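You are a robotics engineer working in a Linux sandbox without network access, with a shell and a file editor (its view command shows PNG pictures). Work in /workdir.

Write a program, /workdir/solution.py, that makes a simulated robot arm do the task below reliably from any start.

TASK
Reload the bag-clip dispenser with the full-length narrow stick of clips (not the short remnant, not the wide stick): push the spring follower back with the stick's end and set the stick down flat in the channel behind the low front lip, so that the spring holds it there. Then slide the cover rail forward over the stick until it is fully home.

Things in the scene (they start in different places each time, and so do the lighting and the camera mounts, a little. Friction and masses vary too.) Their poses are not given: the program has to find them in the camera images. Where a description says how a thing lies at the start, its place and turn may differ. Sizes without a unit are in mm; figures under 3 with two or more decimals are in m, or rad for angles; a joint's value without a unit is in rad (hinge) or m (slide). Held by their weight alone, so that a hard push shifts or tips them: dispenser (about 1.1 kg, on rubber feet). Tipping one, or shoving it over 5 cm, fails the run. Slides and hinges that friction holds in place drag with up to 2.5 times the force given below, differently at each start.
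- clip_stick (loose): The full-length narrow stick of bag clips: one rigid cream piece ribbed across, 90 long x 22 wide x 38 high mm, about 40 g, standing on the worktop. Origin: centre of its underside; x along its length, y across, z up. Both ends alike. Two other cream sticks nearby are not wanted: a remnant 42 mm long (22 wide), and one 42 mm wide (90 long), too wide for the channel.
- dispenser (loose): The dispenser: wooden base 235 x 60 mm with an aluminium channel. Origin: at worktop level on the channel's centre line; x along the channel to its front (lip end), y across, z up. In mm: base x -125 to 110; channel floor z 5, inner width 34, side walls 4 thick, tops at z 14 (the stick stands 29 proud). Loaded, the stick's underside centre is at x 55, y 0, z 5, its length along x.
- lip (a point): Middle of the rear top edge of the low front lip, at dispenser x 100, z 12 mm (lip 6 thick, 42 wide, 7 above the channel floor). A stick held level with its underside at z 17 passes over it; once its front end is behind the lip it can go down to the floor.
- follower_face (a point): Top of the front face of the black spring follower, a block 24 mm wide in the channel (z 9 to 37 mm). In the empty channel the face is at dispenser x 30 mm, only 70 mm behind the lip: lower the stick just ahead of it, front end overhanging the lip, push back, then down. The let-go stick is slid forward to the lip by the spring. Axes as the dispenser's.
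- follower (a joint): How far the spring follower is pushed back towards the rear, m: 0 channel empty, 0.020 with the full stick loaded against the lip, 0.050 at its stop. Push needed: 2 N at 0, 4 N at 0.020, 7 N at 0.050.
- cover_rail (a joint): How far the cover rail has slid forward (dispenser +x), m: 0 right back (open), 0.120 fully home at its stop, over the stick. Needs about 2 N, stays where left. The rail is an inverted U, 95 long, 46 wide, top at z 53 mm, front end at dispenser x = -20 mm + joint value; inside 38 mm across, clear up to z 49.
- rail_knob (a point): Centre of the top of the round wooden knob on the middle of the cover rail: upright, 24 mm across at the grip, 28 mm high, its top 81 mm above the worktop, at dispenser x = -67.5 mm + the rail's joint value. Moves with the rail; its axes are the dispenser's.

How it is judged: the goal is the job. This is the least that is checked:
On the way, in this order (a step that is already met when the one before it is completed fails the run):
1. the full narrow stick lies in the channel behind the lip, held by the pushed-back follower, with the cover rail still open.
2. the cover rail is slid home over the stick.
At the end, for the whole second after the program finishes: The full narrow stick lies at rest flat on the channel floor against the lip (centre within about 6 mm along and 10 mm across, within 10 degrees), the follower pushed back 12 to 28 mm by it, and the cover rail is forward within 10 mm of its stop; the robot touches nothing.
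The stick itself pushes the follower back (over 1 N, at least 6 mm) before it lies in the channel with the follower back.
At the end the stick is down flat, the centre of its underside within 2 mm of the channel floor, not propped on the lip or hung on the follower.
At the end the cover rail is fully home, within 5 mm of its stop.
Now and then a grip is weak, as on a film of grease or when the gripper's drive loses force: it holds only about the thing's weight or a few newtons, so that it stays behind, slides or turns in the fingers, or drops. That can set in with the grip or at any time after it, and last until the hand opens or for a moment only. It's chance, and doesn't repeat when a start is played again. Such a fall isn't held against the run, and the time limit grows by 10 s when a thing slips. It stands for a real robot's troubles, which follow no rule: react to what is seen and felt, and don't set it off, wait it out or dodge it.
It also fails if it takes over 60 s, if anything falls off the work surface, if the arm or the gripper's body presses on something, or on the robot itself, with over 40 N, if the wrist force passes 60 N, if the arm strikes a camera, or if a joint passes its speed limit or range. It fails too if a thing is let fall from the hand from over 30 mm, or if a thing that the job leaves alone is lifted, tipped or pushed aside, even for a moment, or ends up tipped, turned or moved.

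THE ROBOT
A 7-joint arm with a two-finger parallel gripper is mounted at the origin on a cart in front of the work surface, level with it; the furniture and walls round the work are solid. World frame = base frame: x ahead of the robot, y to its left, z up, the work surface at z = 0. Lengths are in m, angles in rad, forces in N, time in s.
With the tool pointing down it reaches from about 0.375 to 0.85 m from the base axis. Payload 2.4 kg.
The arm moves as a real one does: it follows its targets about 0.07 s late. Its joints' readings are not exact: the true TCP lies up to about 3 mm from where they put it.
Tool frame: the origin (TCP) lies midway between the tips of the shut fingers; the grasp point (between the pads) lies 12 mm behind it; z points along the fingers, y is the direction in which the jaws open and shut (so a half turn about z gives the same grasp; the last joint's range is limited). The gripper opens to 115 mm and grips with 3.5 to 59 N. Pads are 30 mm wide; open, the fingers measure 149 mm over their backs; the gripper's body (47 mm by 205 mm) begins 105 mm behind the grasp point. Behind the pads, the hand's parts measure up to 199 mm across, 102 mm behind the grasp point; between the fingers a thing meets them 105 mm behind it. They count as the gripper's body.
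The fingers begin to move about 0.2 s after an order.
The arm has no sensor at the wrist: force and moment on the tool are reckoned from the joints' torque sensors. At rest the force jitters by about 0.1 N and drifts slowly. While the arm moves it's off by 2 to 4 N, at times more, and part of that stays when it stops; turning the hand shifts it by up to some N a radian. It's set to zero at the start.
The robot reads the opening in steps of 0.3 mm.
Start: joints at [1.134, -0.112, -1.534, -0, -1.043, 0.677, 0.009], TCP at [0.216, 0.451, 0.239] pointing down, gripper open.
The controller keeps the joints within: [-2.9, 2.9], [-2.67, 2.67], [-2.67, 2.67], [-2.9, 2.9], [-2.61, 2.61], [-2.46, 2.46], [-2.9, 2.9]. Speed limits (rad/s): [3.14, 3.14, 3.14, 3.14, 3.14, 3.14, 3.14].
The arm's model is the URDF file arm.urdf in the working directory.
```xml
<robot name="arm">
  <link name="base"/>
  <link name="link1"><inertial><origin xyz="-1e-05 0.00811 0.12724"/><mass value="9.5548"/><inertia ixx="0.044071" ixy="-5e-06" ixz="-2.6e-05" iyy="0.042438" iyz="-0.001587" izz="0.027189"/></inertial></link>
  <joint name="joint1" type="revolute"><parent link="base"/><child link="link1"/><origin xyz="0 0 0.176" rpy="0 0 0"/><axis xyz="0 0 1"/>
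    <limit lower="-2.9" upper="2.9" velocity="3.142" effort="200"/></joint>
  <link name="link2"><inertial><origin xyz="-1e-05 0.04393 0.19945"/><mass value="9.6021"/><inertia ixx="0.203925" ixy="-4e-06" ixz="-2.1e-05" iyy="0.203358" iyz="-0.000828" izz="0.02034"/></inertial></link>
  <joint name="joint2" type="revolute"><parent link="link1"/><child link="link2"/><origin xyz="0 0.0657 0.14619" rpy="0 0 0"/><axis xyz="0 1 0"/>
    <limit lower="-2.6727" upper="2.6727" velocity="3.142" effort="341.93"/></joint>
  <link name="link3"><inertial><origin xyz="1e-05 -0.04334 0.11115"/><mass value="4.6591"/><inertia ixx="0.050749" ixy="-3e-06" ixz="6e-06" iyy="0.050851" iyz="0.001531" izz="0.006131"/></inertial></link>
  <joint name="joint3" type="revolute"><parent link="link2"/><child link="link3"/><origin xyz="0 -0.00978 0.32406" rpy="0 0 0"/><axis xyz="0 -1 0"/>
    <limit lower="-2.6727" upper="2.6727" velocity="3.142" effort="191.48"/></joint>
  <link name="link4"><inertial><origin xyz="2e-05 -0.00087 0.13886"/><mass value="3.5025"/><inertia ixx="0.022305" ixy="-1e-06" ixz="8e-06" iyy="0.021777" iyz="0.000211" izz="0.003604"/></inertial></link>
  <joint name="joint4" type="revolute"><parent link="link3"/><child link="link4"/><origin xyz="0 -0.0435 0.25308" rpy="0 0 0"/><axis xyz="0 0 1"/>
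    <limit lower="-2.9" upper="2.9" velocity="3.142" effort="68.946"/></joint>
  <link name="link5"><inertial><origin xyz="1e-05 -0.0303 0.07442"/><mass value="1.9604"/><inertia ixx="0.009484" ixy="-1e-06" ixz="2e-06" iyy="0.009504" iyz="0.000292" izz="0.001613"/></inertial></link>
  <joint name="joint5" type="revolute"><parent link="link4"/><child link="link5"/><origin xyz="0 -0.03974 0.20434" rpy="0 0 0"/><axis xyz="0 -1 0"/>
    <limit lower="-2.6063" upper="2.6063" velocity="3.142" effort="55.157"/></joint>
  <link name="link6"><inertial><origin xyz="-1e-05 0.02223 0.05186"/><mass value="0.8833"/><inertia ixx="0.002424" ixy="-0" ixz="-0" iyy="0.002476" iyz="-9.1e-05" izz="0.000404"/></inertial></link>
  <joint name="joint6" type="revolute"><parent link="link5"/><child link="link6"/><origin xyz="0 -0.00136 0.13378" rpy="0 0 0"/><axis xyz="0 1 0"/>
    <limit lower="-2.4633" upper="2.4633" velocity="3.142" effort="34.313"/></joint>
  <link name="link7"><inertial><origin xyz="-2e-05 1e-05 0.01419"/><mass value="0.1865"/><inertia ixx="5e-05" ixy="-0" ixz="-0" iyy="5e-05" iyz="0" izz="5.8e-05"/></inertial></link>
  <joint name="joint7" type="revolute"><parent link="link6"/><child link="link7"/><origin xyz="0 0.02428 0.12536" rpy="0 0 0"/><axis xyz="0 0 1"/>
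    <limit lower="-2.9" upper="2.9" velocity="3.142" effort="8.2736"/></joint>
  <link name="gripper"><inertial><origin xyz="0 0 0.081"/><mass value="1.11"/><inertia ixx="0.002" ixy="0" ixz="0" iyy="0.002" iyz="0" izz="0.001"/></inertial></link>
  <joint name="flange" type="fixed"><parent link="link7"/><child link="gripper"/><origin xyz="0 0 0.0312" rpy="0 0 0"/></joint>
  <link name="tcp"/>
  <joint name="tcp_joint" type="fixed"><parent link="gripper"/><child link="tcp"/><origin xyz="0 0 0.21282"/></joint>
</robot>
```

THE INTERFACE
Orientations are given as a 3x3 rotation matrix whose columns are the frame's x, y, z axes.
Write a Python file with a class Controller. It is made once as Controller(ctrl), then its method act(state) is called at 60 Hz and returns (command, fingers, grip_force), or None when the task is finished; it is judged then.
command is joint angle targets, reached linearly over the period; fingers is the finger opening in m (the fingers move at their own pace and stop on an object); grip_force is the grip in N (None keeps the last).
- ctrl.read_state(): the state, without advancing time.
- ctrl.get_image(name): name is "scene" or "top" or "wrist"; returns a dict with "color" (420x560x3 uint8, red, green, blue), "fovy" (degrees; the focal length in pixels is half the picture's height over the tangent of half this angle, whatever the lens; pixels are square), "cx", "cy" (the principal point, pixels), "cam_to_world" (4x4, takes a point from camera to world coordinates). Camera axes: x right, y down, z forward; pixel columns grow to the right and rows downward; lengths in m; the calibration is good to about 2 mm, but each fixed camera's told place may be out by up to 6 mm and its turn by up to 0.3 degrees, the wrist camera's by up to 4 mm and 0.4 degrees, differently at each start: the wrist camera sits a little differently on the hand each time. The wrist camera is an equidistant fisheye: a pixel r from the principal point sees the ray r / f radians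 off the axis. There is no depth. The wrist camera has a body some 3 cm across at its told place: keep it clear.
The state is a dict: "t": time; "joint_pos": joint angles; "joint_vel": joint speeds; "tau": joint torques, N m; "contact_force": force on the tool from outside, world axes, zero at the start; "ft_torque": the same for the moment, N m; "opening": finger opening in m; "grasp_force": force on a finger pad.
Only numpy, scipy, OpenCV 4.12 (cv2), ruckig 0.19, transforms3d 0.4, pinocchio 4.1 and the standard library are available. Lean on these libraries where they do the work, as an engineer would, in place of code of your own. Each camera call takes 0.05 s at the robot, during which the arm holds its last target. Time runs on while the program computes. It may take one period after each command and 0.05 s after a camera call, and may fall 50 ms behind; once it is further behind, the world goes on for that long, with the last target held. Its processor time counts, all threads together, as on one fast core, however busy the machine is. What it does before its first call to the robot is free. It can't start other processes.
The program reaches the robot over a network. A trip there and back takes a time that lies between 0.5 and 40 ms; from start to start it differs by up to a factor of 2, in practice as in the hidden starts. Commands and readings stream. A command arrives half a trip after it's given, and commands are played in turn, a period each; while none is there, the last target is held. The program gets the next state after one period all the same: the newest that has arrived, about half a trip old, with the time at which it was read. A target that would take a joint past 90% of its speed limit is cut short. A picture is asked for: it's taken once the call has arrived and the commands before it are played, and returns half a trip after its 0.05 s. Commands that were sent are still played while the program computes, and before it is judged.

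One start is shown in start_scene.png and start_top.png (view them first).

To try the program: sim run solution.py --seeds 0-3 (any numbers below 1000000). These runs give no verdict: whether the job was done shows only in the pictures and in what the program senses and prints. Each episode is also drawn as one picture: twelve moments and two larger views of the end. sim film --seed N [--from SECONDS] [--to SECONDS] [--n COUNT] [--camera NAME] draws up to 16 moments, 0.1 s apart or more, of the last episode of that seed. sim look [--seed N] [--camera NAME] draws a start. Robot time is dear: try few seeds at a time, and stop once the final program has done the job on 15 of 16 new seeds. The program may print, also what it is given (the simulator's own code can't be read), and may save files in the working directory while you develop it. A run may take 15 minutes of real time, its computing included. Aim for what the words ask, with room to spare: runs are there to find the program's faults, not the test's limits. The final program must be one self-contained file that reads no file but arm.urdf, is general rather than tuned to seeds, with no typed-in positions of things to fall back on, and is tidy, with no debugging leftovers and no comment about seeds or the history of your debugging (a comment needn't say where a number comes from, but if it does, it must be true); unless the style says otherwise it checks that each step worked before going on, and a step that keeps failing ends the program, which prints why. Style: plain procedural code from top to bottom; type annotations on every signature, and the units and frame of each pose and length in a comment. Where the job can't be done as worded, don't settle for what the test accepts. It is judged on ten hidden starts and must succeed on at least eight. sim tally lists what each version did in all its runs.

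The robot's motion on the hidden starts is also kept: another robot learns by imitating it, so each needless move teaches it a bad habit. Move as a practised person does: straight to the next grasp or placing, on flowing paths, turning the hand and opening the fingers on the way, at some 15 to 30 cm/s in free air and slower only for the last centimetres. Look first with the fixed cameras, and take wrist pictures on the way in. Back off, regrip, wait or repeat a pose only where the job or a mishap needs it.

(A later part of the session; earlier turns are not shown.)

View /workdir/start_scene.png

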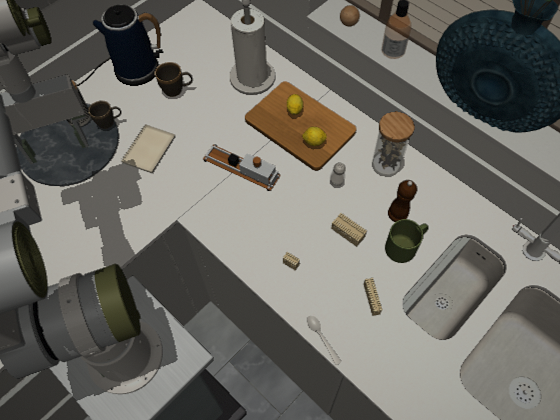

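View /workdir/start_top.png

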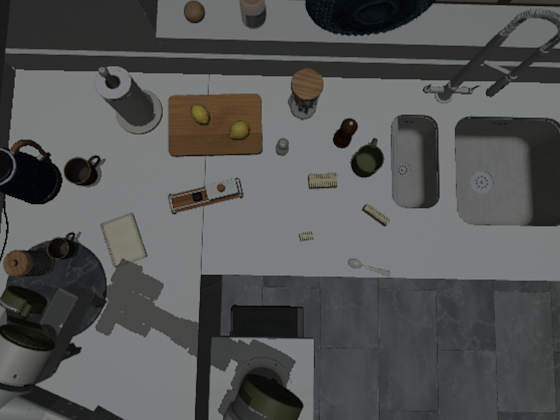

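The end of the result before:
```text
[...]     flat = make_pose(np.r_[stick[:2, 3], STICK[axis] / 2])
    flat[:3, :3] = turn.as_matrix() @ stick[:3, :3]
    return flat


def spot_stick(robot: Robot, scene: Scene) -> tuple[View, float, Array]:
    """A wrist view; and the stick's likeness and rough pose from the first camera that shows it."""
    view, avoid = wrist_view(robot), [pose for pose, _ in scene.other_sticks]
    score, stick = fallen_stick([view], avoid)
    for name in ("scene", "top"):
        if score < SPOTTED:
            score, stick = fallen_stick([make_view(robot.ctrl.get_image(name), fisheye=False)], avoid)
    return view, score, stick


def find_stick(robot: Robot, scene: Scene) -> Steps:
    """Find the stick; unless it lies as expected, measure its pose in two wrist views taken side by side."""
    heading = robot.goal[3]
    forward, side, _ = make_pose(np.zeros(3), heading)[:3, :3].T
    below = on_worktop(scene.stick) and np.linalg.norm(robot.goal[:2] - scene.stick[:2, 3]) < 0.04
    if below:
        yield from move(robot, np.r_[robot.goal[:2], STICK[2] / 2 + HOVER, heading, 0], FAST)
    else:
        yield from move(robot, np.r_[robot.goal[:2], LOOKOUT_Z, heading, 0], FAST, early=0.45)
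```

```bash
cd /workdir && cat p1.py
```

```bash
cd /workdir && cat p2.py
```

```bash
cd /workdir && cat p3.py | head -330
```

```bash
cd /workdir && cat p3.py | tail -n +331; cat trial.py; cat out.txt | head -80
```

```text
"""Reload the bag-clip dispenser: load the full narrow stick, then slide the cover rail home.

Lengths are in m, angles in rad, forces in N, times in s.
A "pose" is a 4x4 matrix that takes points from a thing's frame to the world frame, unless its
comment names other frames. The stick's frame has its origin at the stick's centre, x along it,
z towards its top. The dispenser's frame is that of the task. The hand's frame has its origin at
the TCP, x towards the wrist camera's side, y along the jaws' travel and z up the fingers.
A "place" of the hand is (x, y, z, heading, pitch): the TCP in the world frame, the hand's turn
about world z, and then its turn about its own y.
"""
from collections.abc import Callable, Generator
from dataclasses import dataclass, field
from itertools import product
from typing import Any

import cv2
import numpy as np
import pinocchio as pin
import ruckig
from scipy.spatial import KDTree
from scipy.spatial.transform import Rotation

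Array = np.ndarray
Command = tuple[Array, float, float]  # joint targets (rad), finger opening (m), grip (N)

# Sizes (m) along the things' own x, y, z.
STICK = np.array([0.090, 0.022, 0.038])
OTHER_STICKS = (np.array([0.090, 0.042, 0.038]), np.array([0.042, 0.022, 0.038]))

# The dispenser (m, dispenser frame).
FLOOR_Z = 0.005
LIP_X, LIP_TOP_Z = 0.100, 0.012
LOADED_X = 0.055  # the loaded stick's centre
FOLLOWER_X = 0.030
KNOB_OPEN_X = -0.060  # about: an open rail may stand up to some 15 mm ahead of its rear stop
KNOB_HOME_X = 0.0525
KNOB_WIDTH = 0.0235
KNOB_TOP_Z = 0.081
RAIL_TOP_Z = 0.053

UPRIGHT = 0.8  # least world z of the z axis of a stick that counts as standing


# ---------------------------------------------------------------- geometry

def make_pose(position: Array, heading: float = 0.0, pitch: float = 0.0, roll: float = 0.0) -> Array:
    """Pose at a position (m), turned about z, then its own y, then its own x (rad)."""
    pose = np.eye(4)
    pose[:3, :3] = pin.rpy.rpyToMatrix(roll, pitch, heading)
    pose[:3, 3] = position
    return pose


def transform(pose: Array, points: Array) -> Array:
    """Points (..., 3; m) taken from the pose's own frame to its parent frame."""
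    return np.asarray(points) @ pose[:3, :3].T + pose[:3, 3]


def heading_of(pose: Array) -> float:
    """Direction (rad) of the pose's x axis about its parent frame's z."""
    return float(np.arctan2(pose[1, 0], pose[0, 0]))


def pitch_of(pose: Array) -> float:
    """Angle (rad) by which the pose's x axis dips below its parent frame's level."""
    return float(-np.arcsin(np.clip(pose[2, 0], -1, 1)))


def box(low: Array, high: Array) -> Array:
    """The eight corners (m) of a box, in the frame of the two given."""
    return np.array(list(product(*zip(low, high))))


# ---------------------------------------------------------------- pictures

@dataclass
class View:
    grey: Array  # brightness, 0 to 255
    tint: Array  # log(red / blue) and log(red / green), zero on the grey worktop
    pose: Array  # camera frame to world
    focal: float  # pixels
    centre: Array  # principal point, pixels
    fisheye: bool


def make_view(picture: dict[str, Any], fisheye: bool) -> View:
    """Reduce a picture to its tint, which shadows and the light's colour leave nearly alone."""
    colour = picture["color"]
    red, green, blue = cv2.split(cv2.LUT(colour, np.log(np.arange(256, dtype=np.float32) + 4)))
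    tint = cv2.merge([red - blue, red - green])
    tint -= np.median(tint[::8, ::8], axis=(0, 1))
    focal = len(colour) / 2 / np.tan(np.radians(picture["fovy"]) / 2)
    return View(cv2.cvtColor(colour, cv2.COLOR_RGB2GRAY), tint, np.array(picture["cam_to_world"]),
                focal, np.array([picture["cx"], picture["cy"]]), fisheye)


def in_camera(view: View, points: Array) -> Array:
    """World points (..., 3; m) in the camera frame."""
    return (points - view.pose[:3, 3]) @ view.pose[:3, :3]


def project(view: View, points: Array) -> Array:
    """Pixels (..., 2) of world points (..., 3; m)."""
    local = in_camera(view, points)
    across, depth = local[..., :2], local[..., 2:]
    if not view.fisheye:
        return view.centre + view.focal * across / depth
    radius = np.hypot(across[..., :1], across[..., 1:]) + 1e-12
    return view.centre + view.focal * np.arctan2(radius, depth) * across / radius


def unproject(view: View, pixels: Array, height: float) -> Array:
    """World points (n, 3; m) where the pixels' (n, 2) rays meet the level z = height (m)."""
    across = (pixels - view.centre) / view.focal
    if view.fisheye:
        angle = np.linalg.norm(across, axis=1, keepdims=True) + 1e-12
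        across = across * np.tan(angle) / angle
    rays = np.c_[across, np.ones(len(across))] @ view.pose[:3, :3].T
    return view.pose[:3, 3] + rays * (height - view.pose[2, 3]) / rays[:, 2:]


def sample(image: Array, pixels: Array) -> Array:
    """The image's values at pixels (rows, columns, 2); zero outside it."""
    return cv2.remap(image, pixels.astype(np.float32), None, cv2.INTER_LINEAR)


def outline(view: View, pose: Array, corners: Array) -> tuple[Array, Array]:
    """Points (n, 3; m, own frame) on a convex body's outline and its outward normals there (pixels)."""
    local = in_camera(view, transform(pose, corners))
    ring = corners[cv2.convexHull((local[:, :2] / local[:, 2:]).astype(np.float32), returnPoints=False)[:, 0]]
    sides = np.roll(ring, -1, axis=0) - ring
    pixels = project(view, transform(pose, ring))
    counts = 1 + (np.linalg.norm(np.roll(pixels, -1, axis=0) - pixels, axis=1) / 3).astype(int)
    side = np.repeat(np.arange(len(ring)), counts)
    share = (np.arange(len(side)) - (np.cumsum(counts) - counts)[side] + 0.5) / counts[side]
    points = ring[side] + share[:, None] * sides[side]
    along = project(view, transform(pose, points + 1e-3 * sides[side])) - project(view, transform(pose, points))
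    along /= np.linalg.norm(along, axis=1, keepdims=True) + 1e-12
    return points, np.c_[along[:, 1], -along[:, 0]]


# A model gives, for a view and its own pose: outline points (m, own frame), the normals (pixels)
# pointing away from its colour, and a function that rates tints from 0 to 1 (its colour).
Rating = Callable[[Array], Array]
Model = Callable[[View, Array], tuple[Array, Array, Rating]]


def find_edges(view: View, pixels: Array, normals: Array, rating: Rating, reach: int) -> tuple[Array, Array]:
    """Offset (pixels) along each normal, within reach, at which the colour ends; and that edge's strength."""
    steps = np.arange(-reach - 2.5, reach + 2.6, 0.5)
    profile = rating(sample(view.tint, pixels[:, None] + steps[:, None] * normals[:, None]))
    kernel = np.array([[1, 2, 3, 3, 0, -3, -3, -2, -1]], np.float32) / 9
    drop = cv2.filter2D(profile.astype(np.float32), -1, kernel)[:, 4:-4]
    steps = steps[4:-4]
    best = 1 + np.argmax((drop * (1 - 0.3 * np.abs(steps) / reach))[:, 1:-1], axis=1)
    before, peak, after = (drop[np.arange(len(best)), best + k] for k in (-1, 0, 1))
    shift = np.clip(0.5 * (after - before) / np.maximum(2 * peak - before - after, 1e-6), -1, 1)
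    return steps[best] + 0.5 * shift, peak


def fit_pose(views: list[View], model: Model, guess: Array, doubt: Array,
             reaches: tuple[int, ...]) -> tuple[Array, float]:
    """Pull a model's outline onto the edges in the views; gives its pose and the share of outline found.

    doubt: how far the guess may be out along (m) and about (rad) its own x, y, z.
    reaches: how far to look for edges (pixels) in each round.
    A seventh unknown lets the lengthwise edges lie a little wide or narrow, as their background makes them.
    Lengthwise and crosswise edges count half each in the share found.
    """
    change, pose, found = np.zeros(6), guess, 0.0
    for reach in reaches:
        rows, offsets, strengths = [], [], []
        for view in views:
            points, normals, rating = model(view, pose)
            pixels = project(view, transform(pose, points))
            offset, strength = find_edges(view, pixels, normals, rating, reach)
            nudged = project(view, transform(pose, points[:, None] + 1e-5 * np.eye(3)))
            slope = np.einsum("nij,nj->ni", nudged - pixels[:, None], normals) / 1e-5
            lengthwise = 1 - slope[:, 0] ** 2 / np.sum(slope ** 2, axis=1)
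            rows.append(np.c_[np.c_[slope, np.cross(points, slope)] * doubt, 0.5 * lengthwise])
            offsets.append(offset)
            strengths.append(strength)
        jacobian, offset, clear = np.vstack(rows), np.concatenate(offsets), np.concatenate(strengths) > 0.3
        step = np.zeros(7)
        for scale in np.geomspace(reach, max(0.6, reach / 6), 5):
            weight = clear / (1 + ((offset - jacobian @ step) / scale) ** 2) ** 2
            weighted = jacobian.T * weight
            step = np.linalg.solve(weighted @ jacobian + np.eye(7), weighted @ offset - np.r_[change, 0])
        change += step[:6]
        hit = clear & (np.abs(offset - jacobian @ step) < 1.2)
        found = sum(np.average(hit, weights=kind + 1e-3) for kind in (jacobian[:, 6], 0.5 - jacobian[:, 6])) / 2
        motion = np.eye(4)
        motion[:3, :3], motion[:3, 3] = pin.exp3((change * doubt)[3:]), (change * doubt)[:3]
        pose = guess @ motion
    return pose, found


def fit_shifted(view: View, model: Model, guess: Array, doubt: Array, shifts: Array,
                reaches: tuple[int, ...] = (5, 2)) -> tuple[Array, float]:
    """The best of the fits from a guess shifted along its own x by each of some lengths (m); see fit_pose."""
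    best = (guess, 0.0)
    for shift in sorted(shifts, key=abs):
        if best[1] < 0.9:
            fit = fit_pose([view], model, guess @ make_pose([shift, 0, 0]), doubt, reaches)
            best = max(best, fit, key=lambda option: option[1])
    return best


# ---------------------------------------------------------------- the sticks

def stick_model(size: Array) -> Model:
    """Model of a cream stick of the given size (m)."""
    corners = box(0.0003 - size / 2, size / 2 - 0.0003)  # its rounded ribs look slightly smaller
    core = np.linspace([-0.4 * size[0], 0, 0], [0.4 * size[0], 0, 0], 30)

    def model(view: View, pose: Array) -> tuple[Array, Array, Rating]:
        tints = np.sort(sample(view.tint, project(view, transform(pose, core))[None])[0], axis=0)
        cream, redness = np.clip(tints[len(core) // 3, 0], 0.08, 0.35), np.clip(tints[len(core) // 2, 1], 0.09, 0.14)

        def rating(tint: Array) -> Array:
            paler_than_wood = np.minimum((redness + 0.13 - tint[..., 1]) / 0.09, (1.0 - tint[..., 0]) / 0.3)
            return np.clip(np.minimum(tint[..., 0] / cream, paler_than_wood), 0, 1)

        return *outline(view, pose, corners), rating

    return model


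def likeness(view: View, pose: Array, size: Array) -> float:
    """Correlation (-1 to 1) between a stick's silhouette at a pose and the cream colour round there."""
    points, _, rating = stick_model(size)(view, pose)
    pixels = project(view, transform(pose, points))
    margin = 0.012 * view.focal / np.linalg.norm(in_camera(view, pose[:3, 3]))
    low = np.maximum(pixels.min(axis=0) - margin, 0).astype(int)
    high = np.maximum(pixels.max(axis=0) + margin + 1, 0).astype(int)
    cream = rating(view.tint[low[1]:high[1], low[0]:high[0]])
    if min(cream.shape) < 4:
        return 0.0
    inside = np.zeros(cream.shape, np.uint8)
    cv2.fillPoly(inside, [np.round((pixels - low) * 16).astype(np.int32)], 1, shift=4)
    near = cv2.distanceTransform(1 - inside, cv2.DIST_L2, 3) < margin
    a, b = cream[near] - cream[near].mean(), inside[near] - inside[near].mean()
    return float(a @ b / (np.linalg.norm(a) * np.linalg.norm(b) + 1e-9))


def within_reach(point: Array) -> bool:
    """Whether a world point (m) lies ahead of the robot and within the hand's reach."""
    return bool(point[0] > 0 and 0.3 < np.hypot(point[0], point[1]) < 0.9)


def coloured_things(view: View, known: Array) -> Array:
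    """World points (n, 3; m) on what is not grey in a view from above, save round known points (n, 3; m).

    Heights are not measured: the points are put at 2 cm, where they keep the fingertips away.
    """
    tint = cv2.blur(view.tint, (3, 3))[::2, ::2]
    pixels = 2.0 * np.argwhere((tint[..., 0] > 0.25) | (tint[..., 1] < -0.1))[:, ::-1]
    points = unproject(view, pixels, 0.02)
    return points[KDTree(known[:, :2]).query(points[:, :2])[0] > 0.065]


def cream_patches(view: View) -> list[tuple[Array, float, float]]:
    """Stick-sized cream patches: centre (m, world), heading (rad) and length (m) of each."""
    tint = cv2.blur(view.tint, (3, 3))
    patches = []
    for level in (0.2, 0.12, 0.07, 0.04):
        mask = ((tint[..., 0] > level) & (tint[..., 1] < 0.18) & (tint[..., 1] > -0.06)).astype(np.uint8)
        mask = cv2.morphologyEx(mask, cv2.MORPH_OPEN, np.ones((3, 3), np.uint8))
        for contour in cv2.findContours(mask, cv2.RETR_LIST, cv2.CHAIN_APPROX_SIMPLE)[0]:
            if cv2.contourArea(contour) < 30:
                continue
            border = unproject(view, contour[:, 0].astype(float), STICK[2] / 2)[:, :2]
            centre, (length, width), angle = cv2.minAreaRect(border.astype(np.float32))
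            if width > length:
                length, width, angle = width, length, angle + 90
            new = all(np.linalg.norm(other[0] - centre) + abs(other[2] - length) > 0.006 for other in patches)
            if new and within_reach(centre) and 0.03 < length < 0.13 and 0.012 < width < 0.08:
                patches.append((np.array(centre), np.radians(angle), length))
    return patches


def level_doubt(pose: Array) -> Array:
    """Doubt (see fit_pose) of a thing that lies on one of its faces and can only shift and turn there."""
    vertical = np.round(np.abs(pose[2, :3]))
    return np.r_[0.02 * (1 - vertical), 0.2 * vertical] + 1e-7


def standing_sticks(view: View, patches: list[tuple[Array, float, float]], size: Array) -> list[tuple[float, Array]]:
    """Likeness and pose of a standing stick of this size (m), fitted to each patch about that long."""
    fits = []
    for centre, heading, length in patches:
        if -0.015 < length - size[0] < 0.035:
            guess = make_pose(np.r_[centre, size[2] / 2], heading)
            pose, _ = fit_pose([view], stick_model(size), guess, level_doubt(guess), (3, 2))
            fits.append((likeness(view, pose, size), pose))
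    return fits


def fallen_stick(views: list[View], avoid: list[Array]) -> tuple[float, Array]:
    """Likeness and pose of the narrow stick, lying any way, in the last view or in all of them.

    Patches at the poses to avoid are passed over. Which of its long narrow faces is the top is left open.
    """
    eye, fits = views[-1].pose[:3, 3], [(0.0, np.eye(4))]
    doubt = np.array([0.02, 0.02, 0.02, 0.4, 0.3, 0.3]) if len(views) > 1 else np.array([0.01] * 3 + [0.05] * 3)
    for centre, heading, length in cream_patches(views[-1]):
        if any(np.linalg.norm(centre - pose[:2, 3]) < 0.025 for pose in avoid):
            continue
        # Height of the centre (m), extra heading, pitch and roll (rad): upright, on its side or on its end.
        lies = [(STICK[2] / 2, 0, 0, 0), (STICK[1] / 2, 0, 0, np.pi / 2)] if length > 0.07 else []
        lies += [(STICK[0] / 2, turn, np.pi / 2, 0) for turn in (0, np.pi / 2) if length < 0.09]
        for (height, turn, pitch, roll), support in product(lies, (0.0, 0.014, RAIL_TOP_Z)):
            ray = np.r_[centre, STICK[2] / 2] - eye
            guess = make_pose(eye + ray * (support + height - eye[2]) / ray[2], heading + turn, pitch, roll)
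            if likeness(views[-1], guess, STICK) > 0.5:
                pose, _ = fit_pose(views, stick_model(STICK), guess, doubt, (16, 10, 6, 3, 2)[-2 * len(views) - 1:])
                fits.append((min(likeness(view, pose, STICK) for view in views), pose))
    return max(fits, key=lambda fit: fit[0])


def face_picture(view: View, stick: Array, along: Array, across: Array, axis: int) -> Array:
    """Log brightness (across, along) on the stick's face that is square to its axis 1 or 2 and faces the camera.

    along, across: where to sample it (m from the face's centre).
    """
    points = np.zeros((len(across), len(along), 3))
    points[..., 0], points[..., 3 - axis] = along, across[:, None]
    points[..., axis] = np.copysign(STICK[axis] / 2, (view.pose[:3, 3] - stick[:3, 3]) @ stick[:3, axis])
    return np.log(sample(view.grey, project(view, transform(stick, points))) + 4.0)


def top_side_vote(view: View, stick: Array) -> float:
    """Positive if the pose's z points to the stick's top, negative if to its underside.

    The top has a smooth spine between its ribs; a groove runs along each side, nearer the top.
    """
    along = np.linspace(-0.04, 0.04, 120)
    if abs(stick[2, 2]) > UPRIGHT:
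        rows = face_picture(view, stick, along, np.array([-0.007, -0.001, 0.001, 0.007]), 2)
        ribs = np.abs(np.fft.rfft(np.clip(np.diff(rows), -0.1, 0.1)))[:, 10:16].max(axis=1)
        return float(np.sign(stick[2, 2]) * (0.65 * ribs[[0, 3]].mean() - ribs[1:3].mean()))
    heights = np.arange(-0.011, 0.0111, 0.0005)
    shade = face_picture(view, stick, along, heights, 1).mean(axis=1)
    groove = np.minimum(shade[:-8], shade[8:]) - shade[4:-4]
    return float(groove[heights[4:-4] > 0.003].max() - groove[heights[4:-4] < -0.003].max())


def agreed_pose(fits_by_view: list[list[tuple[float, Array]]], least: float) -> Array | None:
    """From two cameras' (score, pose) lists, the pose best backed by scores above the least, if any."""
    options = [(score - least, pose) for fits in fits_by_view for score, pose in fits if score > least]
    for (score_a, pose_a), (score_b, pose_b) in product(*fits_by_view):
        if min(score_a, score_b) > least and np.linalg.norm(pose_a[:3, 3] - pose_b[:3, 3]) < 0.03:
            pose = (pose_a if score_a > score_b else pose_b).copy()
            pose[:3, 3] = (pose_a[:3, 3] + pose_b[:3, 3]) / 2
            options.append((score_a + score_b - 2 * least, pose))
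    return max(options, key=lambda option: option[0], default=(0.0, None))[1]


# ---------------------------------------------------------------- the dispenser

def wood_rating(view: View, points: Array) -> Rating:
    """Rating of wood colour, given world points (n, 3; m) of which a good share show wood."""
    warmth = sample(view.tint, project(view, points)[None])[0, :, 0]
    wood = np.clip(np.quantile(warmth, 0.7), 0.3, 0.9)
    return lambda tint: np.clip(tint[..., 0] / wood, 0, 1)


def dispenser_model(rearmost: float) -> Model:
    """Model of the wooden base and the grey walls and lip on it, ahead of x = rearmost (m, dispenser frame)."""
    base = box([-0.125, -0.030, 0.001], [0.110, 0.030, 0.0045])
    left = box([-0.020, 0.017, FLOOR_Z], [LIP_X, 0.021, 0.014])
    lip = box([LIP_X, -0.021, FLOOR_Z], [LIP_X + 0.006, 0.021, LIP_TOP_Z])
    strips = np.array(list(product(np.linspace(0.06, 0.09, 10), (-0.0255, 0.0255), (FLOOR_Z,))))

    def model(view: View, pose: Array) -> tuple[Array, Array, Rating]:
        points, normals = [], []
        for corners, sign, half_width in ((base, 1, 0.027), (left, -1, 0), (left * [1, -1, 1], -1, 0), (lip, -1, 0.017)):
            spots, outward = outline(view, pose, corners)
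            plain = (spots[:, 0] < 0.093) | (np.abs(spots[:, 1]) < half_width)  # screws and feet break the corners
            points.append(spots[plain & (spots[:, 0] > rearmost)])
            normals.append(sign * outward[plain & (spots[:, 0] > rearmost)])
        return np.vstack(points), np.vstack(normals), wood_rating(view, transform(pose, strips))

    return model


def knob_model(view: View, pose: Array) -> tuple[Array, Array, Rating]:
    """Model of the knob's head, in a frame with the dispenser's axes at worktop level under the knob."""
    turns = np.linspace(0, 2 * np.pi, 16, endpoint=False)
    rim = KNOB_WIDTH / 2 * np.c_[np.cos(turns), np.sin(turns), np.zeros(16)]
    corners = np.vstack([rim + [0, 0, KNOB_TOP_Z - 0.018], rim + [0, 0, KNOB_TOP_Z]])
    return *outline(view, pose, corners), wood_rating(view, transform(pose, 0.5 * rim + [0, 0, KNOB_TOP_Z]))


def dispenser_pattern() -> tuple[Array, Array]:
    """Points (n, 3; m, dispenser frame) on and round the open dispenser, and 1 for those on wood."""
    areas = [((0.037, 0.097), (-0.011, 0.011), FLOOR_Z, 1),  # channel floor
             ((0.108, 0.108), (-0.022, 0.022), FLOOR_Z, 1),  # base, in front of the lip
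             ((-0.110, 0.090), (0.0265, 0.0265), FLOOR_Z, 1),  # base, left and right
             ((-0.110, 0.090), (-0.0265, -0.0265), FLOOR_Z, 1),
             ((-0.066, -0.054), (-0.005, 0.005), KNOB_TOP_Z, 1),  # knob
             ((-0.040, -0.022), (-0.017, 0.017), RAIL_TOP_Z, 0),  # rail, either side of the knob
             ((-0.100, -0.082), (-0.017, 0.017), RAIL_TOP_Z, 0),
             ((0.014, 0.026), (-0.008, 0.009), 0.037, 0),  # follower
             ((0.103, 0.103), (-0.018, 0.018), LIP_TOP_Z, 0),  # lip
             ((-0.110, 0.110), (0.036, 0.036), 0.0, 0),  # worktop, left, right and in front
             ((-0.110, 0.110), (-0.036, -0.036), 0.0, 0),
             ((0.113, 0.119), (-0.022, 0.022), 0.0, 0)]
    spots = np.array([(x, y, z, wood) for (x0, x1), (y0, y1), z, wood in areas
                      for x in np.arange(x0, x1 + 1e-6, 0.006) for y in np.arange(y0, y1 + 1e-6, 0.0055)])
    return spots[:, :3], spots[:, 3]


def best_pattern_match(view: View, guesses: Array, rearmost: float) -> tuple[float, Array]:
    """Of dispenser guesses (n; x, y in m, world, and heading), the best one's correlation and pose.

    Only the part of the dispenser ahead of x = rearmost (m, dispenser frame) is compared.
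    """
    points, wood = dispenser_pattern()
    points, wood = points[points[:, 0] > rearmost], wood[points[:, 0] > rearmost]
    turns = Rotation.from_rotvec(np.outer(guesses[:, 2], [0, 0, 1])).as_matrix()
    spots = points @ turns.transpose(0, 2, 1) + (guesses * [1, 1, 0])[:, None]
    seen = np.clip(sample(view.tint, project(view, spots))[..., 0], 0, 0.7)
    seen -= seen.mean(axis=1, keepdims=True)
    wood = wood - wood.mean()
    scores = seen @ wood / (np.linalg.norm(wood) * (np.linalg.norm(seen, axis=1) + 0.1))
    best = guesses[np.argmax(scores)]
    return float(scores.max()), make_pose(best * [1, 1, 0], best[2])


def grid_round(pose: Array, shift: float, count: int, turns: Array) -> Array:
    """Guesses (n; x, y in m, world, and heading) within a shift (m) of a pose, at the given turns (rad)."""
    steps = np.linspace(-shift, shift, count)
    return np.array(list(product(steps, steps, turns))) + [pose[0, 3], pose[1, 3], heading_of(pose)]


def open_dispensers(view: View) -> list[tuple[float, Array]]:
    """Score and pose of the open dispenser, tried at every heading round each knob-like spot."""
    mask = (view.tint[..., 0] > 0.25).astype(np.uint8)
    mask = cv2.morphologyEx(mask, cv2.MORPH_OPEN, np.ones((4, 4), np.uint8))
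    _, _, stats, centres = cv2.connectedComponentsWithStats(mask)
    knobs = unproject(view, centres[(stats[:, 4] > 25) & (stats[:, 4] < 200)], KNOB_TOP_Z - 0.012)
    headings = np.radians(np.arange(0, 360, 4))
    fits = []
    for knob in filter(within_reach, knobs):
        origins = knob[:2] - KNOB_OPEN_X * np.c_[np.cos(headings), np.sin(headings)]
        score, pose = best_pattern_match(view, np.c_[origins, headings], -np.inf)
        if score > 0.45:
            fits.append(best_pattern_match(view, grid_round(pose, 0.008, 7, np.radians([-2, 0, 2])), -np.inf))
    return fits
```

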